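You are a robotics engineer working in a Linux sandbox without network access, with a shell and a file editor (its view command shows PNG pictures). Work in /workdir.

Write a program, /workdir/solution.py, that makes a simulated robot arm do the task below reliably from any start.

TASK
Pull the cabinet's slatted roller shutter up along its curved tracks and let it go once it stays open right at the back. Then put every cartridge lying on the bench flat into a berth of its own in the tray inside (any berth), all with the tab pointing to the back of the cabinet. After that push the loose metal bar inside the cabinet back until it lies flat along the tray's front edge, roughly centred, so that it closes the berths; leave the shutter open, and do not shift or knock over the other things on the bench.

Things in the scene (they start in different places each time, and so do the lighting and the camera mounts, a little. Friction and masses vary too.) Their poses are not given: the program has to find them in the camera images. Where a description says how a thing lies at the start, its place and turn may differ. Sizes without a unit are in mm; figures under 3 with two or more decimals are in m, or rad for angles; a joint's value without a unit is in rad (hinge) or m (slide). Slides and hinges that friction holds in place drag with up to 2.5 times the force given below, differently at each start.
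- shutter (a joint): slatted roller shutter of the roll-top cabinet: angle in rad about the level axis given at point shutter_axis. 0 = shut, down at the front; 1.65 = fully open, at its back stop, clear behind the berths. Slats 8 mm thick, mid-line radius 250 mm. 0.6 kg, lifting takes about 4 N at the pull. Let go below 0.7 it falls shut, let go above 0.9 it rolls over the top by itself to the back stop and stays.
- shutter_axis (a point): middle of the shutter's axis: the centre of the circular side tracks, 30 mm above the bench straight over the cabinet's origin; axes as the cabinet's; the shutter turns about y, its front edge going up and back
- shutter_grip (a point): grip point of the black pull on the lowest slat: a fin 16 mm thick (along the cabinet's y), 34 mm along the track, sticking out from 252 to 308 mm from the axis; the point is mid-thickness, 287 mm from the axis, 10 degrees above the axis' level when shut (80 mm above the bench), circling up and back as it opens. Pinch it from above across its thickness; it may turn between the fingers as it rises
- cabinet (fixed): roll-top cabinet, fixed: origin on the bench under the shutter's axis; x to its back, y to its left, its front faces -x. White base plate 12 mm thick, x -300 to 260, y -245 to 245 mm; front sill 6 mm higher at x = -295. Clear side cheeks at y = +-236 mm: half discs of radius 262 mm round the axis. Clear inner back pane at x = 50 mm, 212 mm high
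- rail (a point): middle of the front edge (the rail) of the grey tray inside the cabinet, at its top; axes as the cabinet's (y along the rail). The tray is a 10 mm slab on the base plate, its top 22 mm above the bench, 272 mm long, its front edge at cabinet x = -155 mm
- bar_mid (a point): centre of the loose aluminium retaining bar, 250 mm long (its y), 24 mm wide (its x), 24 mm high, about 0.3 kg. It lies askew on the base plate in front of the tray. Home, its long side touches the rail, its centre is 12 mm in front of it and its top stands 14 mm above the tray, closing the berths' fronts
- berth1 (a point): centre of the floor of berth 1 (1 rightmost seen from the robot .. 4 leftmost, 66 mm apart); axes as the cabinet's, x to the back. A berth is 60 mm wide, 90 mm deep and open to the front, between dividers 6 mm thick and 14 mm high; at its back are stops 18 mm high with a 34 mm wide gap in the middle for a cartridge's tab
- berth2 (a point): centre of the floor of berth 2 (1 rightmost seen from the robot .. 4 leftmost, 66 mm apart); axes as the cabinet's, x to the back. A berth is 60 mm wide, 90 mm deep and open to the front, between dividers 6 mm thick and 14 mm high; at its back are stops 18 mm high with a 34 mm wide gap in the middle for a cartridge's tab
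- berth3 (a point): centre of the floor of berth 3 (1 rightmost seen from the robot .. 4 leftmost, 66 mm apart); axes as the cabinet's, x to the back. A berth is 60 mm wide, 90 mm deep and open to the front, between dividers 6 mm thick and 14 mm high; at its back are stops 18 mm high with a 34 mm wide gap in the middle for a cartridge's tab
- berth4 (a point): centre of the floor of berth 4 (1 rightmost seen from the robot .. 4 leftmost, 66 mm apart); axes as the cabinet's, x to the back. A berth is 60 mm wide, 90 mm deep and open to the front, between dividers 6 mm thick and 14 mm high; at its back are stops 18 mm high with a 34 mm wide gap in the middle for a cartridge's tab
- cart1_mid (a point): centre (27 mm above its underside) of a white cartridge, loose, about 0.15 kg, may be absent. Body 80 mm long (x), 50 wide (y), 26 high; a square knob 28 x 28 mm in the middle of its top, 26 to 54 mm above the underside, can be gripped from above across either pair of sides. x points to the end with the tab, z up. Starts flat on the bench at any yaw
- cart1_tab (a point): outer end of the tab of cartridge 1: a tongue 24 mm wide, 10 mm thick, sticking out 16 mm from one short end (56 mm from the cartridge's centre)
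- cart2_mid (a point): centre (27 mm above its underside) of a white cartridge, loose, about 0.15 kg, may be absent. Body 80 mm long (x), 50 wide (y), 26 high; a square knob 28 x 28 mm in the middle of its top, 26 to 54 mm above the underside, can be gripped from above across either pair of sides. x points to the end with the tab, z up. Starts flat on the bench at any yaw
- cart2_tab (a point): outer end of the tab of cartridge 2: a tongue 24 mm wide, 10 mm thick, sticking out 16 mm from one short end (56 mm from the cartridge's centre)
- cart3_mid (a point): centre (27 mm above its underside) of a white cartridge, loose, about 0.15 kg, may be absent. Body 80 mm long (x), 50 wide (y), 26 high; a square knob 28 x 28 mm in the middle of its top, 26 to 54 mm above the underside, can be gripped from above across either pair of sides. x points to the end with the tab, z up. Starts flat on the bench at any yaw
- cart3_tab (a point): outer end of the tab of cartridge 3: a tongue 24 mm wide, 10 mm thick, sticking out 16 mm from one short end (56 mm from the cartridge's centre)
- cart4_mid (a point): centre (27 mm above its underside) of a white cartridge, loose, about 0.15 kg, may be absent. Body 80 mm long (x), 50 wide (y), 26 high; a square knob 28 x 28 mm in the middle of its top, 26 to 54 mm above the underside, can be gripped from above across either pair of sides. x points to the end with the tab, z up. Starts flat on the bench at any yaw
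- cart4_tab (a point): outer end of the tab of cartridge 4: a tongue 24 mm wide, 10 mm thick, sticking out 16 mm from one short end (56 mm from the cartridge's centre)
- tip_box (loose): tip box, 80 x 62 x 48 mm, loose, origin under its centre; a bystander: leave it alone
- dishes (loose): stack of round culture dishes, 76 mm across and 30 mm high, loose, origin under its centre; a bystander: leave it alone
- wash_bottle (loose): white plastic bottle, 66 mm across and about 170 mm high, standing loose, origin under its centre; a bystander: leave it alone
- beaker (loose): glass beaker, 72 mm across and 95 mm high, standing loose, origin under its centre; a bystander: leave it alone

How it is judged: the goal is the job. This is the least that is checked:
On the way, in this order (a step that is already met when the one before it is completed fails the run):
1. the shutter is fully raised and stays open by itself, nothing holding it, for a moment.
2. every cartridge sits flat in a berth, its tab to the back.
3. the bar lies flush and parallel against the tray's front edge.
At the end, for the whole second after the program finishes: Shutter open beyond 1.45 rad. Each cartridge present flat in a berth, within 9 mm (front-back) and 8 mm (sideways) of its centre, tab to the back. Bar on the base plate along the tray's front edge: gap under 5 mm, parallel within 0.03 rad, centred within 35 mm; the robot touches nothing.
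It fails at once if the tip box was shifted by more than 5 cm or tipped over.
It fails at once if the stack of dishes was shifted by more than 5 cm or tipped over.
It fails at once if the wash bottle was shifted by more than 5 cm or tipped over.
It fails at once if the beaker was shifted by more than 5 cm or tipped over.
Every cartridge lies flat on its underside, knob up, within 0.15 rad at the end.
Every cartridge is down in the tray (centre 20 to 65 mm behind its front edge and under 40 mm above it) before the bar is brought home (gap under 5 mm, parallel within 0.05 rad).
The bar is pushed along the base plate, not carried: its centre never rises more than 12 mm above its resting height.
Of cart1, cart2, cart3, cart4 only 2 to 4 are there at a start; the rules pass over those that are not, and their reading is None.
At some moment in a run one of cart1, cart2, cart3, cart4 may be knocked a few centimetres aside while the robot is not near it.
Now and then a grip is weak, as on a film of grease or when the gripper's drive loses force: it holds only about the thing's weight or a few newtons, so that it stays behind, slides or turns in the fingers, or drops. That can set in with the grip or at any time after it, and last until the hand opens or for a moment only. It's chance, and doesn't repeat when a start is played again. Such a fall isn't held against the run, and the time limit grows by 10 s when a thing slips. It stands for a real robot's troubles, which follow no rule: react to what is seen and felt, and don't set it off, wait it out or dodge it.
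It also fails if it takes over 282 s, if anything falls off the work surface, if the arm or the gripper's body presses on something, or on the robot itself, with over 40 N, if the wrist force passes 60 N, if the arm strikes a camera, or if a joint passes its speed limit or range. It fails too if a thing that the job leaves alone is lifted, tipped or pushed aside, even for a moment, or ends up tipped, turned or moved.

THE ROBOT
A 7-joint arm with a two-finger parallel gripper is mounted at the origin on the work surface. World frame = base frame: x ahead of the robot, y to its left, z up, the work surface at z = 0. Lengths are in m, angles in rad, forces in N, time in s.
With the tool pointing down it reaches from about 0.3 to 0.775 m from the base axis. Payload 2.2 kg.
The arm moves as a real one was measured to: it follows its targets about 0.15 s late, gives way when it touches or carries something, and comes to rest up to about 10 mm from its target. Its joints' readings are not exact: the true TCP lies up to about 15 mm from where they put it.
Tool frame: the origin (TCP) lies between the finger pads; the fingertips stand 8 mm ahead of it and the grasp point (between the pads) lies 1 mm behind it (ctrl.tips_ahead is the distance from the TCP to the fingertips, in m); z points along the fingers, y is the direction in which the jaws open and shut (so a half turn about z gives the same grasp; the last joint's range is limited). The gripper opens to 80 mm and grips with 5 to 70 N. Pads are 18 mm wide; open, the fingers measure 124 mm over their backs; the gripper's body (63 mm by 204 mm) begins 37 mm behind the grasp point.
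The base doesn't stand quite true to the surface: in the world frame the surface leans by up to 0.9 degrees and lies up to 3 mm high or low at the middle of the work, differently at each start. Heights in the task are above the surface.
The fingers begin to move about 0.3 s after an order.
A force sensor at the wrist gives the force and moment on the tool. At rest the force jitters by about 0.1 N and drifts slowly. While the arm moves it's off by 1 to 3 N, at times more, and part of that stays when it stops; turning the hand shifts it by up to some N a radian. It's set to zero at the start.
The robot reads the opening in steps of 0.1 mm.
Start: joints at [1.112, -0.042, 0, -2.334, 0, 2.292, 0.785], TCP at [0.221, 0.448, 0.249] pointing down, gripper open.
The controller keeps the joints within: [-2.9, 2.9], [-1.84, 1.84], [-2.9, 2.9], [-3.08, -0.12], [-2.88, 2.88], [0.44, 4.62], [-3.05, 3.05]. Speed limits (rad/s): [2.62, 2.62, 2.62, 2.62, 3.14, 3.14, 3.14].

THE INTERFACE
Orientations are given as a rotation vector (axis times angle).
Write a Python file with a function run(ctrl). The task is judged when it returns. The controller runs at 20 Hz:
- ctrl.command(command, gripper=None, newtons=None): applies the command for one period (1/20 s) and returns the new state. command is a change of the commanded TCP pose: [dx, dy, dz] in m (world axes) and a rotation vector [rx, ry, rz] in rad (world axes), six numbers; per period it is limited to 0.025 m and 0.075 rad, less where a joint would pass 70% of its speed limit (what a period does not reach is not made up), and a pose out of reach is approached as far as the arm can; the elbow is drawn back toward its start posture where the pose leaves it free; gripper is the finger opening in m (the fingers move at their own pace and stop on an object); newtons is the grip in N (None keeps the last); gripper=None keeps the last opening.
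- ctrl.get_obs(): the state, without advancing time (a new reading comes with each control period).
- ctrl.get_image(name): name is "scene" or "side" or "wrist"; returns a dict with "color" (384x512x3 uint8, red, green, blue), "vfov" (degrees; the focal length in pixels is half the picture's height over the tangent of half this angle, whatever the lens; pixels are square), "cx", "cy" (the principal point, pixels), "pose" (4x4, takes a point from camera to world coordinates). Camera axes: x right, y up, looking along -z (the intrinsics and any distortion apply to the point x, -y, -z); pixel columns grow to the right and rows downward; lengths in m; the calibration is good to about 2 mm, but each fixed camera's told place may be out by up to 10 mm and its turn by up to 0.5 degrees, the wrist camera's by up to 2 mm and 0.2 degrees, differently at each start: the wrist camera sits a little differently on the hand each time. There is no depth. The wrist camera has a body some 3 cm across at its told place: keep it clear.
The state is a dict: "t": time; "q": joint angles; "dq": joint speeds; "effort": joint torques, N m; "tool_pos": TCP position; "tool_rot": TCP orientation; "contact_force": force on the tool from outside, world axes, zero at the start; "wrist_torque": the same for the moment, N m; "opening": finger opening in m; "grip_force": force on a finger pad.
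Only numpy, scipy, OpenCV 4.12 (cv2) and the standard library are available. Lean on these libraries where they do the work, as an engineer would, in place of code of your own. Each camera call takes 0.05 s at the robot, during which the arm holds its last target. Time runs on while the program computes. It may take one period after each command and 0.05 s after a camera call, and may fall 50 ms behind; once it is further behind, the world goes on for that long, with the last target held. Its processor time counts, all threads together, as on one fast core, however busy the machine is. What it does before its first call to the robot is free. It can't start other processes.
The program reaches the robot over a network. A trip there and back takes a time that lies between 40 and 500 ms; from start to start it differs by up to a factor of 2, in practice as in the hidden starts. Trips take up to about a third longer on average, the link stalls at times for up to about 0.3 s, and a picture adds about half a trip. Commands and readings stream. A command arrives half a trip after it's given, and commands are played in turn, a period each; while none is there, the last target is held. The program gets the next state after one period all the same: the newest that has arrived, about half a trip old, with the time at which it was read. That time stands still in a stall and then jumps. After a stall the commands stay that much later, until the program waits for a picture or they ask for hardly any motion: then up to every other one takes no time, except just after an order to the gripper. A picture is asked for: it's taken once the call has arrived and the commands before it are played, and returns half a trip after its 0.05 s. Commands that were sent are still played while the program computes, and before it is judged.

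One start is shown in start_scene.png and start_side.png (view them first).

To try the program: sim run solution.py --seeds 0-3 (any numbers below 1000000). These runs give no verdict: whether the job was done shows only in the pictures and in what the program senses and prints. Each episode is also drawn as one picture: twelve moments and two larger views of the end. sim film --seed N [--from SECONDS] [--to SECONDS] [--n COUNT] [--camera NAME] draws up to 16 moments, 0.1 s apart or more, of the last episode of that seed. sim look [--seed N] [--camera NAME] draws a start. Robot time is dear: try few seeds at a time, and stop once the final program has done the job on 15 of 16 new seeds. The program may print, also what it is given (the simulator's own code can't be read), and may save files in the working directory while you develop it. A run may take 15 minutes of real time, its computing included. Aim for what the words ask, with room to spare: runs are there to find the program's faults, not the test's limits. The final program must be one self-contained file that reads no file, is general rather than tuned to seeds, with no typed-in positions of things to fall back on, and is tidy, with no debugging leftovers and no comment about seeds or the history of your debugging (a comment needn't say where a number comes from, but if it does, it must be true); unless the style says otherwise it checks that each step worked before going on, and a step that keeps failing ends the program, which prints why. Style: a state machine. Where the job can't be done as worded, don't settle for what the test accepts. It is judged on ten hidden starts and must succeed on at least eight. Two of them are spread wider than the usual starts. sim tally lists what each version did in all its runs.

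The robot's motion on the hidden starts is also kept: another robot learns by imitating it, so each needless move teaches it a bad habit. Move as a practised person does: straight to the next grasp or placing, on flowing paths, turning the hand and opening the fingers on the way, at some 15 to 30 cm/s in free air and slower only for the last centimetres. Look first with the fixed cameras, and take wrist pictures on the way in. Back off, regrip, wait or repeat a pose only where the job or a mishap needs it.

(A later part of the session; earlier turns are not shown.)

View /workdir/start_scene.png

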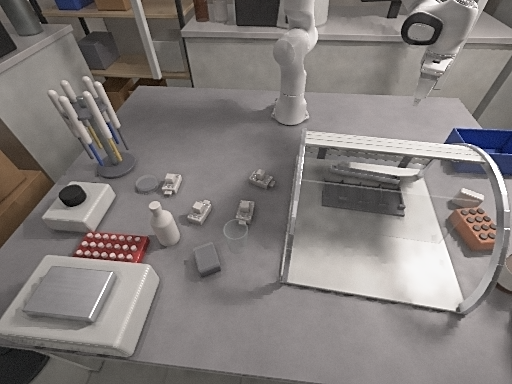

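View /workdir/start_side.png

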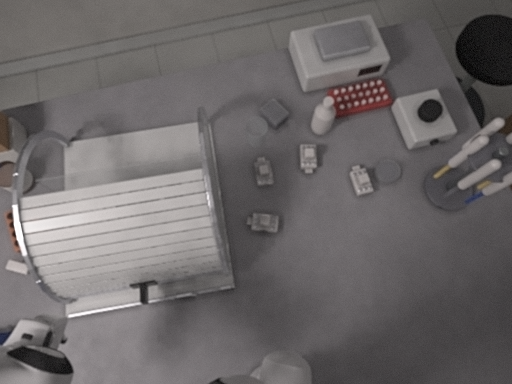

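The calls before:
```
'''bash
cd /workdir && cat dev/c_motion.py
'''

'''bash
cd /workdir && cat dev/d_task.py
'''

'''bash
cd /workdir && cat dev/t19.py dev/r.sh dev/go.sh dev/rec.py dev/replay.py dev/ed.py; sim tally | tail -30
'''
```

```text
# ---------------------------------------------------------------- planning

# Spheres (x, y, z, radius) round the fingers, the gripper's body, the camera and the last link.
HAND_SPHERES = np.array(
    [(0, y, -0.008, 0.015) for y in (-0.028, 0.028)]
    + [(side * x, y, -0.051, 0.014) for side in (1, -1) for x, y in ((0.012, -0.09), (0.017, -0.035), (0.017, 0.035), (0.012, 0.09))]
    + [(0, y, -0.085, 0.03) for y in (-0.072, 0.072)]
    + [(*CAMERA_PLACE, 0.024), (0, 0.06, -0.13, 0.028)]
    + [(0, 0, z, 0.046) for z in (-0.12, -0.18, -0.24)])
SHOULDER = np.array([0, 0, 0.333])
UPPER_ARM, FOREARM = 0.3266, 0.3928
WRIST_REACH = 0.685


def wrist_centre(hands):
    """Where joints 5 and 6 meet."""
    along = hand_axes(hands)[..., 2]
    top = hands[..., :3] - 0.211 * along
    outward = top * (1, 1, 0)
    return top - 0.088 * unit(outward - along * (outward * along).sum(axis=-1, keepdims=True))


def arm_spheres(hands, loaded):
    """Centres and radii of spheres round the hand, its load, the wrist and the forearm."""
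    axes = hand_axes(hands)
    spheres = np.vstack([HAND_SPHERES, (0, 0, 0.025, 0.056)]) if loaded else HAND_SPHERES
    wrist = wrist_centre(hands)
    back = SHOULDER - wrist
    span = np.linalg.norm(back, axis=-1, keepdims=True)
    bend = np.arccos(np.clip((span ** 2 + FOREARM ** 2 - UPPER_ARM ** 2) / (2 * span * FOREARM), -1, 1))
    back = back / span
    to_elbow = np.cos(bend) * back + np.sin(bend) * unit(UP - back * back[..., 2:])
    left = unit(np.cross(hands[..., :3] - wrist, axes[..., 2]))
    links = [(0, 0, 0.06), (0.075, 0, 0.058), (0.09, 0.09, 0.035), (0.05, 0.18, 0.055)]
    centres = [hands[..., None, :3] + spheres[:, :3] @ axes.swapaxes(-1, -2)]
    centres += [(wrist + aside * left + along * to_elbow)[..., None, :] for aside, along, _ in links]
    return np.concatenate(centres, axis=-2), np.append(spheres[:, 3], [link[2] for link in links])


class Surroundings:
    """What the arm must keep away from, and paths that do so."""

    MARGIN = 0.035

    def __init__(self, cabinet, posts, equipment):
        self.cabinet = cabinet
        self.posts = np.array(posts)    # upright cylinders: x, y, radius, height
        self.equipment = equipment      # points on the outline of large things of unknown height

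    def inside(self, pose):
        """Whether this place is over the cabinet's base plate."""
        x, y, _ = to_local(self.cabinet, pose[:3])
        return x > -0.3 and abs(y) < CHEEK_Y

    def clearances(self, hands, loaded=False):
        """The arm's distance from the cabinet and from the loose things."""
        def outside(a, b):
            return np.sqrt(np.maximum(a, 0) ** 2 + np.maximum(b, 0) ** 2) + np.minimum(np.maximum(a, b), 0)

        centres, radii = arm_spheres(hands, loaded)
        x, y, z = np.moveaxis(to_local(self.cabinet, centres), -1, 0)
        radial = np.sqrt(x * x + (z - AXIS_HEIGHT) ** 2) - CHEEK_RADIUS
        cheeks = outside(radial, np.abs(np.abs(y) - CHEEK_Y) - 0.008)
        rear = outside(np.maximum(radial, 0.048 - x), np.abs(y) - CHEEK_Y)
        open_pull = np.sqrt((x - 0.07) ** 2 + y * y + (z - 0.305) ** 2) - 0.03
        posts = [outside(np.linalg.norm(centres[..., :2] - post[:2], axis=-1) - post[2], z - post[3]) for post in self.posts]
        return [(np.min(distances, axis=0) - radii).min(axis=-1) for distances in ((cheeks, rear, open_pull), posts)]

    def strain(self, hands, loaded=False):
        """Cost of coming near an obstacle or the limits of reach, in metres of detour."""
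        cabinet, loose = self.clearances(hands, loaded)
        span = np.linalg.norm(wrist_centre(hands) - SHOULDER, axis=-1)
        cramped = np.maximum(0.32 - np.linalg.norm(hands[..., :2], axis=-1), 0.245 - span)
        excesses = self.MARGIN - cabinet, self.MARGIN - loose, 2 * (0.015 - loose), cramped, span - WRIST_REACH
        return 600 * sum(np.maximum(excess, 0) ** 2 for excess in excesses)

    def crowding(self, hands):
        """Cost of reaching over the bench's large equipment."""
        centres, radii = arm_spheres(hands, False)
        distance = self.equipment.query(centres[..., :2])[0] - radii
        return 4 * np.maximum(0.05 - distance.min(axis=-1), 0)

    def route(self, start, goal, lift=0.0, loaded=False):
        """The shortest clear curve to the goal, after withdrawing the hand by `lift`."""
        first = moved(start, lift * UP) if loaded else backed_off(start, lift)
        size = min(1.0, np.linalg.norm((goal - first)[:3]) / 0.25)
        straight = np.array([first, moved(first, size * min(lift, 0.04) * UP), *np.linspace(first, goal, 9)[1::3],
                             moved(goal, size * 0.02 * UP), goal])
        basis = BPoly(np.eye(7)[:, None], [0, 1])
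        samples = basis(np.linspace(0, 1, 36))

        def cost(bulges):
            """For Bezier curves whose three middle control poses are moved off the straight line."""
            paths = samples @ straight + samples[:, 2:5] @ (bulges.reshape(-1, 3, 5) / POSE_SCALE)
            steps = np.diff(paths, axis=1) * POSE_SCALE
            bending = (np.diff(steps, axis=1) ** 2).sum(axis=(1, 2))
            turning = (bulges.reshape(-1, 3, 5)[..., 3:] ** 2).sum(axis=(1, 2))
            return np.linalg.norm(steps, axis=-1).sum(axis=1) + 200 * bending + turning + 8 * self.strain(paths, loaded).mean(axis=1)

        def cost_and_slope(bulge):
            values = cost(bulge + 1e-3 * np.eye(16, 15, -1))
            return values[0], (values[1:] - values[0]) / 1e-3

        front = -rot_z(self.cabinet[3])[:, 0]
        guesses = np.array([np.tile(np.append(out * front + up * UP, (0, 0)), 3)
                            for out in (0, 0.1, 0.2, 0.3) for up in (0, 0.1, 0.2, 0.35)])
        bulge = minimize(cost_and_slope, guesses[cost(guesses).argmin()], jac=True, method="L-BFGS-B", options={"maxfun": 30},
                         bounds=[(-0.5, 0.5), (-0.5, 0.5), (0, 0.5), (-0.1, 0.1), (-0.1, 0.1)] * 3).x
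        straight[2:5] += bulge.reshape(3, 5) / POSE_SCALE
        return np.vstack([np.linspace(start, first, 10, endpoint=False), basis(np.linspace(0, 1, 80)) @ straight])


# ---------------------------------------------------------------- motion

POSE_SCALE = np.array([1, 1, 1, 0.2, 0.35])     # metres of travel that a unit of each pose entry counts for
# Joint friction leaves a descending hand short and tipped. This shift and turn, written for a hand
# straight ahead of the base, make up for it.
FRICTION_OFFSET = np.array([[0.007, -0.001, -0.002], [0, -0.021, 0]])


def timed(path, speed, acceleration=0.7):
    """One hand pose a period along the path, from rest to rest, slowing for its bends."""
    length = np.append(0, np.cumsum(np.linalg.norm(np.diff(path, axis=0) * POSE_SCALE, axis=1) + 1e-7))
    curve = make_interp_spline(length, path, k=1)
    s, ds = np.linspace(0, length[-1], max(5, int(length[-1] / 0.008)), retstep=True)
    bend = np.linalg.norm(np.diff(curve(s)[:, :3], 2, axis=0), axis=1) / ds ** 2
    limit = np.pad(np.minimum(speed ** 2, 1.5 * acceleration / (bend + 1e-6)), 1)
    pace = np.sqrt((limit + 2 * acceleration * np.abs(s - s[:, None])).min(axis=1))
    time = np.append(0, np.cumsum(2 * ds / (pace[1:] + pace[:-1])))
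    ticks = np.arange(0, time[-1] + 2 * PERIOD, PERIOD)
    return uniform_filter1d(curve(np.interp(ticks, time, s)), 3, axis=0, mode="nearest")


class Arm:
    """Streams hand poses to the robot and trims out the error with which it follows them."""

    LAG = 6     # periods between giving a target and reading that the arm is there

    def __init__(self, ctrl):
        self.ctrl = ctrl
        self.obs = ctrl.get_obs()
        self.sent = np.array(self.obs["tool_pos"]), Rotation.from_rotvec(self.obs["tool_rot"])
        self.target = np.zeros(5)
        self.target = self.hand
        self.recent = deque([self.target] * (self.LAG + 3), maxlen=self.LAG + 3)
        self.trim = np.zeros(6)
        self.trims = deque([self.trim] * self.LAG, maxlen=self.LAG)
        self.trimmed_at = None
        self.tare = np.zeros(3)
        self.order = {}

    @property
    def hand(self):
        axes = Rotation.from_rotvec(self.obs["tool_rot"]).as_matrix()
        yaw = self.target[3] + wrap(math.atan2(axes[0, 1], -axes[1, 1]) - self.target[3])
        return np.array([*self.obs["tool_pos"], yaw, math.asin(axes[2, 0])])

    @property
    def force(self):
        return self.obs["contact_force"] - self.tare

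    def zero_force(self):
        self.tare = np.array(self.obs["contact_force"])

    def holds(self, width):
        return self.obs["opening"] > width - 0.005

    def set_jaws(self, opening, newtons=None):
        """The order goes out with the next step."""
        self.order = {"gripper": opening, "newtons": newtons}

    def step(self, target=None):
        """Command one period."""
        self.target = self.target if target is None else np.array(target)
        self.recent.append(self.target)
        offset = self.trim + (FRICTION_OFFSET @ rot_z(math.atan2(self.target[1], self.target[0])).T).ravel()
        position = self.target[:3] + offset[:3]
        rotation = Rotation.from_rotvec(offset[3:]) * Rotation.from_matrix(hand_axes(self.target))
        shift, turn = position - self.sent[0], (rotation * self.sent[1].inv()).as_rotvec()
        share = 1 / max(1, np.linalg.norm(shift) / 0.024, np.linalg.norm(turn) / 0.074)
        self.sent = self.sent[0] + share * shift, Rotation.from_rotvec(share * turn) * self.sent[1]
        self.trims.append(self.trim)
        self.obs = self.ctrl.command(share * np.append(shift, turn), **self.order)
        self.order = {}

    def update_trim(self, gain):
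        """Take out the error that neither an uncertain delay nor the trim still under way explains."""
        if self.obs["t"] == self.trimmed_at:
            return
        self.trimmed_at = self.obs["t"]
        position, rotation = self.obs["tool_pos"], Rotation.from_rotvec(self.obs["tool_rot"])
        past = np.array(self.recent)[:6]
        errors = np.hstack([past[:, :3] - position, (Rotation.from_matrix(hand_axes(past)) * rotation.inv()).as_rotvec()])
        errors -= self.trim - self.trims[0]
        limit = np.repeat([0.025, 0.1], 3)
        self.trim = np.clip(self.trim + gain * np.clip(0, errors.min(axis=0), errors.max(axis=0)), -limit, limit)

    def follow(self, path, speed=0.28, stop=None):
        """Move along the path; False if `stop` ended the move early."""
        for target in timed(np.array(path), speed):
            self.step(target)
            if stop and stop():
                return False
        return True

    def wait(self, done, seconds):
        for _ in range(round(seconds / PERIOD)):
            if done():
                return True
            self.step()
        return done()

    def settle(self, seconds):
        self.wait(lambda: False, seconds)

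    def descend(self, goal, direction, gate, tolerance, max_force):
        """Close in on the goal along `direction`, lining up on the way. The last `gate` metres are entered once
        the hand is on the line to within `tolerance` (along x, y, z). False if something is in the way."""
        left = float((goal[:3] - self.target[:3]) @ direction)
        aside = self.target - moved(goal, -left * direction)
        blend = max(0.3, math.sqrt(np.linalg.norm(aside * POSE_SCALE) / 0.1))
        speed, lined_up = 0.0, False
        for tick in itertools.count(1):
            time = tick * PERIOD
            error = (goal - self.hand)[:3]
            error -= (error @ direction) * direction
            if left >= gate or not lined_up:
                lined_up = time > blend + 2.5 or (time > blend and np.linalg.norm(error / tolerance) < 1)
            if time > 0.45:
                self.update_trim(0.3 / (1 + speed / 0.05))
            room = max(left if lined_up else left - gate, 0)
            speed = min(speed + 0.6 * PERIOD, 0.025 + 1.1 * max(left, 0), math.sqrt(0.6 * room), room / PERIOD)
            left -= speed * PERIOD
            self.step(moved(goal, -left * direction) + aside * (1 - smoothstep(time / blend)))
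            if -self.force @ direction > max_force:
                return False
            if left < 1e-5 and time >= blend:
                return True

    def picture(self, camera):
        image = self.ctrl.get_image(camera)
        self.obs = self.ctrl.get_obs()
        self.recent.extend([self.target] * self.LAG)
        return image
```

```text
# ---------------------------------------------------------------- the job

class GiveUp(Exception):
    """A step keeps failing."""


class Job:
    """The state machine: each state acts, checks the outcome and returns the next state."""

    def __init__(self, ctrl):
        self.arm = Arm(ctrl)
        self.failures = Counter()
        self.room = None
        self.camera_shift = np.zeros(3)     # from the side camera's coordinates to the arm's
        self.mount_error = np.zeros(3)
        self.tray_fitted = False
        self.shutter = 0.0
        self.total = 0                      # how many cartridges there are
        self.start_area = None              # corners of the part of the bench on which they were found
        self.loose = []                     # poses of those still to be berthed
        self.filled = set()                 # indices of the berths in use
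        self.cartridge = None               # the one being moved, ...
        self.grasp = None                   # ... the hand's pose in its frame ...
        self.berth = None                   # ... and where it goes
        self.path = None
        self.bar = None

    @property
    def cabinet(self):
        return self.room.cabinet

    def retry(self, reason, state, limit=4):
        self.failures[reason] += 1
        if self.failures[reason] > limit:
            raise GiveUp(reason)
        print(f"{self.arm.obs['t']:.1f} s: {reason}; trying again")
        return state

    def side_view(self):
        return View(self.arm.picture("side")).in_frame(-self.camera_shift, np.eye(3))

    def scene_view(self):
        return View(self.arm.picture("scene"))

    def wrist_view(self):
        view = WristView(self.arm.picture("wrist"), self.mount_error)
        view.hide_fingers(self.arm.obs["opening"])
        return view

    def travel(self, goal):
        """Go to a pose with an empty hand, first rising out from among things if it is low."""
        lift = max(0.0, self.cabinet[2] + 0.095 - self.arm.target[2])
        self.arm.follow(self.room.route(self.arm.target, goal, lift))

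    def let_go(self, width):
        if not self.arm.wait(lambda: self.arm.obs["opening"] > width + 0.003, 3.0):
            raise GiveUp("the fingers do not open")

    def grip(self, narrowest, widest):
        """Wait for the closing fingers to stop; True if they hold something of a fitting width."""
        arm = self.arm
        arm.wait(lambda: not arm.holds(narrowest) or (arm.obs["opening"] < widest + 0.002 and arm.obs["grip_force"] > 10), 1.3)
        return arm.holds(narrowest) and arm.obs["opening"] < widest + 0.005

    # -- shutter

    def survey(self):
        side, scene = self.side_view(), self.scene_view()
        self.mount_error = WristView(self.arm.picture("wrist"), np.zeros(3)).measure_mount_error()
        cabinet, match = find_cabinet(side)
        cartridges = find_cartridges(side)
        if match < 0.6 or not cartridges:
            return self.retry("the cabinet and the cartridges are not both seen", self.survey)
        posts = [(*place, *tier) for place in find_bottle((side, scene)) for tier in BOTTLE_TIERS]
        posts += [(*place, *BEAKER_SIZE) for place in find_beaker((side, scene))]
        self.room = Surroundings(cabinet, posts, find_equipment(side, cabinet, cartridges))
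        self.total = len(cartridges)
        self.start_area = np.min(cartridges, axis=0)[:2] - 0.12, np.max(cartridges, axis=0)[:2] + 0.12
        print('DBG cab', cabinet, match, len(posts), self.total, self.mount_error)
        return self.grip_pull

    def hand_on_pull(self, angle):
        """The camera is turned away from the shutter, and the hand leans more as it reaches further."""
        origin, axes = pull_frame(self.cabinet, angle)
        return np.array([*(origin + PULL_RADIUS * axes[:, 2]), self.cabinet[3] + np.pi, -0.2 - 0.15 * angle])

    def grip_pull(self):
        arm = self.arm
        arm.set_jaws(JAWS_READY)
        hover = backed_off(self.hand_on_pull(self.shutter), HOVER + 0.01)
        x, _, z = to_local(self.cabinet, arm.target[:3])
        above = math.atan2(z - AXIS_HEIGHT, -x) - PULL_ANGLE if x > -0.3 and self.failures else 0
        around = [backed_off(self.hand_on_pull(a), HOVER) for a in np.arange(above - 0.4, self.shutter, -0.1)]
        arm.follow([arm.target, *around, hover])
        origin, axes = pull_frame(self.cabinet, self.shutter)
        view = self.wrist_view().in_frame(origin, axes)
        offset, match = view.find(PULL, np.zeros(4), 0.045, 0, 0.0015, np.linspace(-0.024, 0.024, 7), count=2)[0]
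        print('DBG pull', offset, match)
        if match < 0.55:
            return self.retry("the wrist camera does not see the pull", self.check_shutter)
        if self.shutter:
            self.shutter += offset[0] / SLAT_RADIUS
        else:
            self.cabinet[:3] += axes @ offset[:3]
        goal = self.hand_on_pull(self.shutter)
        arm.zero_force()
        if not arm.descend(goal, hand_axes(goal)[:, 2], 0.035, 0.008, 12):
            return self.retry("the fingers met something above the pull", self.grip_pull)
        arm.set_jaws(0, 25)
        if not self.grip(PULL_WIDTH, PULL_WIDTH):
            return self.retry("the fingers missed the pull", self.check_shutter)
        return self.raise_shutter

    def raise_shutter(self):
        """Lead the pull round to just short of its stop, giving way to forces across the track."""
        arm = self.arm
        track = np.array([self.hand_on_pull(angle) for angle in np.linspace(self.shutter, 1.62, 80)])
        track = track[np.linalg.norm(wrist_centre(track) - SHOULDER, axis=1) < WRIST_REACH]
        axis, sideways = to_world(self.cabinet, AXIS_HEIGHT * UP), rot_z(self.cabinet[3])[:, 1]
        give = np.zeros(2)
        for target in timed(track, 0.2, 0.4):
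            across = np.array([unit(target[:3] - axis), sideways])
            load = across @ arm.force
            give = np.clip(give + 0.0008 * PERIOD * (load - np.clip(load, -3, 3)), -0.015, 0.015)
            arm.step(moved(target, give @ across))
            if not arm.holds(PULL_WIDTH):
                return self.retry("the pull slipped out of the fingers", self.check_shutter)
            if np.linalg.norm(arm.force) > 32:
                arm.follow([arm.target, arm.hand])
                return self.retry("the shutter resists", self.check_shutter)
        arm.set_jaws(JAWS_READY)
        arm.step()
        self.scan_bench()
        self.let_go(PULL_WIDTH)
        if shutter_angle(self.scene_view(), self.cabinet) < 1.2:
            return self.retry("the shutter is not at the back", self.check_shutter)
        return self.choose

    def check_shutter(self):
        """After a mishap: get clear of the pull and see where the shutter comes to rest."""
        arm = self.arm
        arm.set_jaws(JAWS_READY)
        self.let_go(PULL_WIDTH)
        outward = arm.target[:3] - to_world(self.cabinet, AXIS_HEIGHT * UP)
        arm.follow([arm.target, moved(arm.target, max(0.0, 0.34 - np.linalg.norm(outward)) * unit(outward))])
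        for _ in range(8):
            angle = shutter_angle(self.scene_view(), self.cabinet)
            if not 0.45 < angle < 1.2:
                break
        print('DBG shutter', angle)
        if angle >= 1.2:
            self.scan_bench()
            return self.choose
        self.shutter = 0.0 if angle <= 0.45 else 0.8     # between its ends it can rest only where it balances
        return self.grip_pull

    # -- cartridges

    def berth_pose(self, index):
        return np.append(to_world(self.cabinet, BERTHS[index]), self.cabinet[3])

    @property
    def knob_span(self):
        """The knob's width between the fingers."""
        return KNOB_WIDTH * (abs(math.cos(self.grasp[3])) + abs(math.sin(self.grasp[3])))

    def hand_for(self, cartridge, grasp):
        return np.array([*to_world(cartridge, grasp[:3]), cartridge[3] + grasp[3], grasp[4]])

    def best_transfer(self, cartridges):
        """Pick the cartridge, the side and lean of the grasp and the berth, for little travel and good clearance."""
        def strain(hands):
            lifts = np.outer((0, HOVER / 2, HOVER), np.append(UP, (0, 0)))
            last_joint = np.arctan2(hands[:, 1], hands[:, 0]) + np.pi / 4 - hands[:, 3]
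            return (2 * self.room.strain(hands + lifts[:, None]).max(axis=0)
                    + 20 * np.maximum(np.abs(last_joint) + 0.7 * np.abs(hands[:, 4]) - 2.6, 0))

        now = self.arm.target
        grasps = [np.array([0, 0, KNOB_GRIP_HEIGHT, eighth * np.pi / 4, lean])
                  for eighth in range(-2, 6) for lean in 0.07 * np.arange(-6, 9)]
        sources = [np.append(pose[:3], wrap(pose[3]) + turn) for pose in cartridges for turn in (-2 * np.pi, 0, 2 * np.pi)]
        berths = [index for index in range(len(BERTHS)) if index not in self.filled]
        picks = np.array([self.hand_for(pose, grasp) for pose in sources for grasp in grasps])
        places = np.array([self.hand_for(self.berth_pose(index), grasp) for index in berths for grasp in grasps])
        # A cartridge held crosswise hides most of the tray; the knob's corners are for places too tight for its sides.
        awkward = np.repeat([0.35, 1.2, 0, 1.2] * 2, len(grasps) // 8)
        pick_cost = strain(picks) + self.room.crowding(picks) + 0.5 * np.abs(picks[:, 4]) + 0.03 * (picks[:, 3] - now[3]) ** 2
        carry_cost = 0.03 * (np.array(sources)[:, 3] - self.cabinet[3]) ** 2
        place_cost = strain(places).reshape(len(berths), -1) + 0.3 * BERTHS[berths, 1:2] + awkward
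        cost = pick_cost.reshape(len(sources), 1, -1) + carry_cost[:, None, None] + place_cost
        cost = cost.reshape(len(cartridges), 3, len(berths), len(grasps))
        pairs = cost.min(axis=(1, 3))
        which, berth = min(zip(*linear_sum_assignment(pairs)), key=lambda pair: pairs[pair])
        turn, grasp = divmod(cost[which, :, berth].argmin(), len(grasps))
        self.cartridge, self.berth, self.grasp = sources[3 * which + turn], berths[berth], grasps[grasp]
        print('DBG choice', self.cartridge, self.berth, self.grasp[3:], cost.min(), self.room.clearances(self.hand_for(self.cartridge, self.grasp)))

    def choose(self):
        if not self.loose:
            if len(self.filled) >= self.total:
                return self.inspect
            return self.retry("a cartridge is not seen lying upright", self.look_around)
        if len(self.filled) == len(BERTHS):
            return self.inspect
        self.best_transfer(self.loose)
        return self.pick

    def look_around(self):
        """Take the arm out of the side camera's way, to the side on which it is not."""
        arm = self.arm
        bearing = -0.9 if arm.target[1] > 0 else 0.9
        arm.set_jaws(JAWS_READY)
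        self.travel(np.array([*(rot_z(bearing) @ (0.38, 0, 0.3)), np.clip(arm.target[3], bearing - 1.5, bearing + 3), 0]))
        self.sort_cartridges(find_cartridges(self.side_view(), heights=(0, TRAY_TOP)), 0.03)
        return self.choose

    def berth_of(self, pose, tolerance):
        """The berth in which a cartridge at this pose sits properly, if any."""
        offsets = np.abs(to_local(self.cabinet, pose[:3]) - BERTHS).max(axis=1)
        seated = offsets.min() < tolerance and abs(wrap(pose[3] - self.cabinet[3])) < 0.15
        return int(offsets.argmin()) if seated else None

    def sort_cartridges(self, poses, tolerance=0.009):
        """Sort freshly seen cartridges into berthed and loose ones."""
        berths = [self.berth_of(pose, tolerance) for pose in poses]
        self.filled |= set(berths) - {None}
        self.loose = [pose for pose, berth in zip(poses, berths) if berth is None]

    def scan_bench(self):
        """List the cartridges that the side camera sees outside the cabinet."""
        view = self.side_view()
        for area in (self.start_area, (WORKSPACE_LOW, WORKSPACE_HIGH)):
            self.loose = [pose for pose in find_cartridges(view, *area) if not self.room.inside(pose)]
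            if len(self.loose) + len(self.filled) >= self.total:
                break

    def scan_near(self, view, place):
        levels = self.cabinet[2] + np.array([0, PLATE_TOP, TRAY_TOP + 0.005])
        self.sort_cartridges(find_cartridges(view, place[:2] - 0.13, place[:2] + 0.13, levels, 0.02, 0.66))

    def pick(self):
        arm = self.arm
        arm.set_jaws(self.knob_span + 0.02)
        self.travel(moved(self.hand_for(self.cartridge, self.grasp), HOVER * UP))
        view = self.wrist_view()
        pose, match = view.find(CARTRIDGE, self.cartridge, 0.025, 0.15, 0.002, (-0.01, 0, 0.01))[0]
        print('DBG cart', pose - self.cartridge, match)
        if match < 0.65:
            self.scan_near(view, self.cartridge)
            return self.retry("the cartridge is not where it was", self.choose, limit=6)
        if not self.camera_shift.any() and np.linalg.norm((pose - self.cartridge)[:2]) < 0.022:
            self.camera_shift[:2] = (pose - self.cartridge)[:2]
            self.room.posts[:, :2] += self.camera_shift[:2]
        self.cartridge, _ = view.fit(CARTRIDGE_CLOSE_UP, pose, 3, 0.01)
        goal = self.hand_for(self.cartridge, self.grasp)
        arm.zero_force()
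        if not arm.descend(goal, -UP, 0.026, 0.005, 10):
            return self.retry("the fingers met something above the knob", self.pick)
        arm.set_jaws(0, 40)
        arm.step()
        hover = moved(self.hand_for(self.berth_pose(self.berth), self.grasp), HOVER * UP)
        self.path = self.room.route(goal, hover, hover[2] - goal[2] if self.room.inside(goal) else 0.055, loaded=True)
        ok = self.grip(KNOB_WIDTH, self.knob_span)
        print('DBG grip', arm.hand - goal, arm.obs['opening'], arm.obs['grip_force'], arm.force)
        if not ok:
            arm.set_jaws(self.knob_span + 0.02)
            self.let_go(self.knob_span + 0.012)
            return self.retry("the fingers missed the knob", self.pick)
        self.grasp[2] = arm.hand[2] - self.cartridge[2]
        return self.carry

    def carry(self):
        if not self.arm.follow(self.path, stop=lambda: not self.arm.holds(KNOB_WIDTH)):
            return self.retry("the cartridge slipped out of the fingers", self.recover, limit=6)
        return self.seat

    def recover(self):
        """Find the lost cartridge, under the hand if possible."""
        arm = self.arm
        lost = arm.hand[:2]
        arm.set_jaws(JAWS_READY)
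        arm.follow([arm.target, moved(arm.target, max(0.0, self.cabinet[2] + 0.13 - arm.target[2]) * UP)])
        self.let_go(KNOB_WIDTH)
        self.scan_near(self.wrist_view(), lost)
        if not self.loose:
            self.scan_bench()
        return self.choose

    def refit_tray(self, view):
        """Correct the cabinet's pose from a wrist picture of the tray, where enough of it shows."""
        for index in self.filled:
            view.hide_cartridge(self.berth_pose(index))
        rail = np.append(to_world(self.cabinet, (RAIL_X, 0, 0)), self.cabinet[3])
        outline = tray_outline(to_local(rail, view.eye))
        guess = rail if self.tray_fitted else view.find(outline, rail, 0.024, 0.02, 0.002, (-0.008, 0, 0.008), 2, 0.01)[0][0]
        pose, match = view.find(outline, guess, 0.006, 0.012, 0.001, (-0.003, 0, 0.003), 2, 0.002)[0]
        print('DBG tray', pose - rail, match)
        if match > (0.6 if self.tray_fitted else 0.5):
            self.room.cabinet = np.append(to_world(pose, (-RAIL_X, 0, 0)), pose[3])
            self.tray_fitted = True

    def refit_grasp(self, view):
        """Measure where the cartridge sits in the fingers, and leave it out of the picture."""
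        tcp, tool = view.tcp, view.tool
        by_corners = self.knob_span > KNOB_WIDTH + 0.002      # only then can it turn between the pads
        expected = np.append(-self.grasp[:3], 0)
        held, match = view.in_frame(tcp, tool @ hand_axes(self.grasp).T).find(
            CARTRIDGE_CLOSE_UP, expected, 0.008, 0.85 * by_corners, 0.001, (-0.007, -0.0035, 0, 0.003), z_sigma=0.004)[0]
        print('DBG held', held - expected, match, self.arm.obs['opening'])
        if match > 0.55:
            self.grasp = np.array([*to_local(held, np.zeros(3)), self.grasp[3] - by_corners * held[3], self.grasp[4]])
        axes = tool @ hand_axes(self.grasp).T
        view.hide_cartridge(np.append(tcp - axes @ self.grasp[:3], math.atan2(axes[1, 0], axes[0, 0])))

    def seat(self):
        """See the tray and the held cartridge in one picture, then lower the one into the other."""
        arm = self.arm
        arm.settle(0.1)
        view = self.wrist_view()
        self.refit_grasp(view)
        self.refit_tray(view)
        if not self.tray_fitted:
            arm.follow([arm.target, moved(arm.target, 0.03 * UP)])
            return self.retry("the wrist camera does not see the tray", self.seat)
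        goal = self.hand_for(self.berth_pose(self.berth), self.grasp)
        if abs(goal[3] - arm.target[3]) > 0.12:
            arm.follow([arm.target, moved(goal, HOVER * UP)])
        arm.zero_force()
        arm.descend(goal, -UP, 0.02, np.array([0.003, 0.002, 1]), 6)
        for _ in range(24):     # a cartridge that grazes a divider slides in under light pressure
            if not arm.holds(KNOB_WIDTH) or (arm.force[2] > 1.5 and arm.hand[2] < goal[2] + 0.006):
                break
            arm.step(moved(arm.target, -0.012 * PERIOD * UP * (arm.force[2] < 8)))
        print('DBG seat', arm.hand - goal, arm.force)
        if not arm.holds(KNOB_WIDTH):
            return self.retry("the cartridge slipped out of the fingers", self.recover, limit=6)
        if arm.hand[2] > goal[2] + 0.009:
            arm.follow([arm.target, moved(goal, HOVER * UP)])
            return self.retry("the cartridge does not go down into its berth", self.seat)
        arm.set_jaws(self.knob_span + 0.014)
        arm.step()
        self.filled.add(self.berth)
        self.scan_bench()
        self.let_go(self.knob_span)
        return self.choose

    # -- bar

    def over_bar(self):
        """A pose from which the wrist camera sees the berths and the bar, with the jaws along the bar."""
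        turned = self.arm.target[3] - self.cabinet[3] > 2.0
        return np.array([*to_world(self.cabinet, (-0.16 if turned else -0.19, 0, 0.19)), self.cabinet[3] + np.pi * turned, 0])

    def inspect(self):
        """On the way to the bar, make sure of the berths and find the bar."""
        self.travel(self.over_bar())
        view = self.wrist_view()
        self.refit_tray(copy.copy(view))
        amiss = set()
        for index in self.filled:
            pose, match = view.find(CARTRIDGE, self.berth_pose(index), 0.012, 0.1, 0.002, z_sigma=0.005)[0]
            print('DBG placed', index, to_local(self.berth_pose(index), pose[:3]), pose[3] - self.cabinet[3], match)
            if match < 0.55 or self.berth_of(pose, 0.009) != index:
                amiss.add(index)
        if amiss:
            self.filled -= amiss
            self.scan_near(view, to_world(self.cabinet, BERTHS.mean(axis=0)))
            return self.retry("a cartridge does not sit in its berth", self.choose)
        guess = np.append(to_world(self.cabinet, (-0.215, 0, PLATE_TOP)), self.cabinet[3])
        self.bar, match = view.find(BAR, guess, np.array([0.056, 0.08]), 0.4, 0.002, count=3, z_sigma=0.002)[0]
        print('DBG bar', to_local(self.cabinet, self.bar[:3]), self.bar[3] - self.cabinet[3], match)
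        if match < 0.5:
            return self.retry("the bar is not seen", self.inspect)
        return self.push_bar

    def push_bar(self):
        """Push with both fingertips, spread along the bar, until the rail pushes back."""
        arm = self.arm
        arm.set_jaws(0.08)
        back = rot_z(self.cabinet[3])[:, 0]
        x, y, _ = to_local(self.cabinet, self.bar[:3])
        steer = 0.4 * max(BAR_HOME_X - x, 0)
        home = np.append(to_world(self.cabinet, (BAR_HOME_X, y - np.clip(y, -steer, steer), PLATE_TOP)), self.cabinet[3])
        self.bar[2] = home[2]
        touch = np.array([-BAR_WIDTH / 2 - 0.009, 0, 0.02, np.pi * round((arm.target[3] - self.cabinet[3]) / np.pi), 0])
        contact, end = self.hand_for(self.bar, touch), self.hand_for(home, touch)
        start = moved(contact, -0.016 * back)
        arm.zero_force()
        if not arm.descend(start, -UP, 0.025, 0.007, 10):
            return self.retry("the fingers met something in front of the bar", self.inspect)

        def pressed():
            return -arm.force @ back > 9

        if arm.follow([start, contact, end], 0.07, stop=pressed):
            arm.follow([end, moved(end, 0.025 * back)], 0.025, stop=pressed)
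        print('DBG pushed', arm.hand - end, arm.force)
        clear = moved(end, ((arm.hand - end)[:3] @ back - 0.018) * back)
        arm.follow([arm.target, clear, moved(clear, 0.02 * UP - 0.008 * back), moved(clear, 0.13 * UP)])
        return self.check_bar

    def check_bar(self):
        home = np.append(to_world(self.cabinet, (BAR_HOME_X, 0, PLATE_TOP)), self.cabinet[3])
        self.bar, match = self.wrist_view().find(BAR, home, np.array([0.02, 0.05]), 0.1, 0.002, count=3, z_sigma=0.002)[0]
        x, y, _ = to_local(home, self.bar[:3])
        print('DBG bar end', x, y, self.bar[3] - home[3], match)
        if match < 0.5 or x < -0.005 or abs(y) > 0.033 or abs(self.bar[3] - home[3]) > 0.03:
            return self.retry("the bar is not home", self.inspect, limit=2)
        if shutter_angle(self.scene_view(), self.cabinet) < 1.2:
            raise GiveUp("the shutter has not stayed open")
        return None


def run(ctrl):
    np.set_printoptions(precision=4, suppress=True, linewidth=200, legacy='1.25')  # DBG
    state = Job(ctrl).survey
    try:
        while state:
            state = state()
    except GiveUp as reason:
        print(f"Stopped: {reason}")
    else:
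        print("Done: the shutter is open, the cartridges are berthed and the bar is home")
```

```text
from util import *
from sol import *
import sys,re,time
o=[];D=[]
for s in sys.argv[1:]:
    I=pickle.load(open(f'data/r{s}.pkl','rb'))['ims']; cab=find_cabinet(View(I[0][2]))[0]; me=WristView(load(s)['wrist'],np.zeros(3)).measure_mount_error()
    k=next(k for k,i in enumerate(I) if i[0]=='wrist' and i[3]['t']>2)
    v=WristView(I[k][2],me); org,ax=pull_frame(cab,0); off=v.in_frame(org,ax).find(PULL,np.zeros(4),.04,0,.0015,np.linspace(-.024,.024,7),2)[0][0]; cab[:3]+=ax@off[:3]
    rail0=np.append(to_world(cab,(RAIL_X,0,0)),cab[3])
    seat=[k for k,i in enumerate(I) if i[0]=='wrist' and i[3]['t']>15 and to_local(cab,i[3]['tool_pos'])[1]>-.15 and (i[3]['opening']<.04 or i[3]['tool_pos'][2]>.175)]; done=set(); first=True
    bp=lambda i:np.append(to_world(cab,BERTHS[i]),cab[3])
    for k in seat:
        v=WristView(I[k][2],me); v.hide_fingers(I[k][3]['opening']); t,a=v.tcp,v.tool; y=math.atan2(a[0,1],-a[1,1]); im=I[k][2]['color'][...,::-1].copy()
        g=np.array([0,0,.041,round((y-cab[3])/np.pi*4)*np.pi/4,round(math.asin(a[2,0])/.07)*.07]); txt=''
        if I[k][3]['opening']<.04:
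            b=np.abs(to_local(cab,I[k][3]['tool_pos'])[1]-BERTHS[:,1]).argmin(); R=[]
            for tl in (-.2,-.1,0,.1,.2):
                A=a@hand_axes(g+[0,0,0,0,tl]).T; w=v.in_frame(t,A); e=np.append(-g[:3],0); O=w.visible(CARTRIDGE_CLOSE_UP,e,[e])
                R.append((*w.find(O,e,.006,0,.001,(-.006,-.003,0,.003),2,z_sigma=.004)[0],A,w,O))
            h,m,A,w,O=max(R,key=lambda r:r[1]); draw(w,O,h,im,1,(0,0,255)); txt='%s %s'%(np.round((h-e)[:3]*1e3),np.round([r[1] for r in R],2))
            occ=[np.append(t+A@h[:3],math.atan2(A[1,0],A[0,0]))]+[bp(i) for i in done-{b}]; done.add(b)
        else:
            occ=[bp(i) for i in done]
            for p in occ:
                r=v.find(v.visible(CARTRIDGE,p,occ),p,.012,.1,.002,z_sigma=.005)[0]; txt+=' %.2f/%.2f'%(r[1],v.fit(v.visible(CARTRIDGE_CLOSE_UP,r[0],[r[0]]),r[0],2,.005)[1])
        rail=np.append(to_world(cab,(RAIL_X,0,0)),cab[3]); O=v.visible(tray_outline(to_local(rail,v.eye)),rail,occ,.001); t0=time.time()
        if first: rail=v.find(O,rail,.021,.025,.0015,(-.005,0,.005),2,.005)[0][0]; O=v.visible(tray_outline(to_local(rail,v.eye)),rail,occ,.001)
        R=v.find(O,rail,.006,.012,.001,(-.003,0,.003),3,.001); p,mm=R[0]
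        if first: cab=np.append(to_world(p,(-RAIL_X,0,0)),p[3])
        first=False; print('%2s %2d %+.1f %+.2f'%(s,k,*g[3:]),'tray %5.1f %5.1f %5.1f %3d'%tuple((p-rail0)*1e3),'%.2f n%3d %.2fs'%(mm,len(O.points),time.time()-t0),txt)
        draw(v,O,p,im); cv2.putText(im,f'{s} {k}',(5,20),0,.7,(0,255,255),2); cv2.imwrite(f'pics/f_{s}_{k}.png',im)
    print()
#!/bin/bash
for s in "$@"; do dev/go.sh "dev/a_head.py dev/b_vision.py dev/c_motion.py dev/d_task.py $X" $s | sed -E 's/([0-9]\.[0-9]{4})[0-9]+/\1/g' > data/o$s.txt; grep -vE "${V:-DBG (grip|cart|cab|pull)}|^1 run|printed" data/o$s.txt; done
#!/bin/bash
# go.sh "files" seeds...
f=$1; shift
for s in "$@"; do cat $f dev/rec.py | sed "s/@TAG@/last/" > dev/_run.py; sim run dev/_run.py --seeds $s; mv data/rlast.pkl data/r$s.pkl; done

import pickle as _pk
class _Rec:
    def __init__(s,c): s.c=c; s.tips_ahead=c.tips_ahead; s.MotionError=c.MotionError; s.log=[]; s.ims=[]
    def command(s,cmd,gripper=None,newtons=None):
        o=s.c.command(cmd,gripper=gripper,newtons=newtons); s.log.append((np.array(cmd),gripper,newtons,o)); return o
    def get_obs(s): return s.c.get_obs()
    def get_image(s,n):
        im=s.c.get_image(n); s.ims.append((n,len(s.log),im,s.c.get_obs())); return im
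_run=run
def run(ctrl):
    r=_Rec(ctrl); fits=[]; calls=[]; _f=View.find
    def find(v,o,*a,**k):
        res=_f(v,o,*a,**k); fits.append((len(r.ims)-1,v.edges(o,res[0][0])[0],res[0][1]))
        calls.append((len(r.ims)-1,next((n for n,x in globals().items() if x is o),'TRAY'),np.array(a[0]),np.array(res[0][0]),res[0][1])); return res
    View.find=find
    try: _run(r)
    finally:
        with open('data/r@TAG@.pkl','wb') as f: _pk.dump({'log':r.log,'ims':r.ims,'fits':fits,'calls':calls},f)
# draw every fit the program made on wrist pictures (recorded by rec.py)
from util import *
import sys
o=[]
for s in sys.argv[1].split(','):
  d=pickle.load(open(f'data/r{s}.pkl','rb'))
  t0,t1=(float(sys.argv[2]),float(sys.argv[3])) if len(sys.argv)>2 else (0,999)
  for k,(n,_,im,ob) in enumerate(d['ims']):
    if (n=='wrist' or len(sys.argv)>4) and t0<=ob['t']<=t1:
        x=im['color'][...,::-1].copy(); cv2.putText(x,'%s #%d t%.1f'%(s,k,ob['t']),(5,20),0,.6,(0,255,255),2)
        for kk,px,m in d.get('fits',[]):
            if kk==k:
                for p in np.rint(px).astype(int):
                    if 0<=p[0]<512 and 0<=p[1]<384: cv2.circle(x,p.tolist(),1,(0,255,0) if m>.5 else (0,0,255),-1)
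        o.append(x)
while len(o)%3: o.append(o[0]*0)
cv2.imwrite('pics/t.png',np.vstack([np.hstack(o[i:i+3]) for i in range(0,len(o),3)]))
class F:
    def __init__(s,n): s.n=f'dev/{n}.py'; s.s=open(s.n).read()
    def rep(s,a,b):
        assert s.s.count(a)==1,(s.s.count(a),a); s.s=s.s.replace(a,b); s.save()
    def span(s,a,b,t):
        i=s.s.index(a); j=s.s.index(b,i); s.s=s.s[:i]+t+s.s[j:]; s.save()
    def save(s): open(s.n,'w').write(s.s)
version 1, dev/cap.py: 2 runs, on seeds 0-1; peak wrist force 0 N, highest fall 0 mm, largest shift of a thing to be left alone 0 mm
version 2, dev/cap.py: 46 runs, on seeds 2-47; peak wrist force 0 N, highest fall 0 mm, largest shift of a thing to be left alone 0 mm
version 3, dev/_run.py: 2 runs, on seeds 0,11; peak wrist force 2 N, highest fall 0 mm, largest shift of a thing to be left alone 0 mm
version 4, dev/_run.py: 1 runs, on seeds 3; peak wrist force 16 N, highest fall 0 mm, largest shift of a thing to be left alone 0 mm
version 5, dev/_run.py: 1 runs, on seeds 3; peak wrist force 16 N, highest fall 1 mm, largest shift of a thing to be left alone 0 mm
version 6, dev/_run.py: 3 runs, on seeds 4,16,20; peak wrist force 36 N, highest fall 1 mm, largest shift of a thing to be left alone 0 mm
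version 7, dev/_run.py: 2 runs, on seeds 33,43; peak wrist force 19 N, highest fall 0 mm, largest shift of a thing to be left alone 0 mm
version 8, dev/_run.py: 4 runs, on seeds 0,7,28,44; peak wrist force 22 N, highest fall 1 mm, largest shift of a thing to be left alone 0 mm
The program as it stands hasn't run.
```

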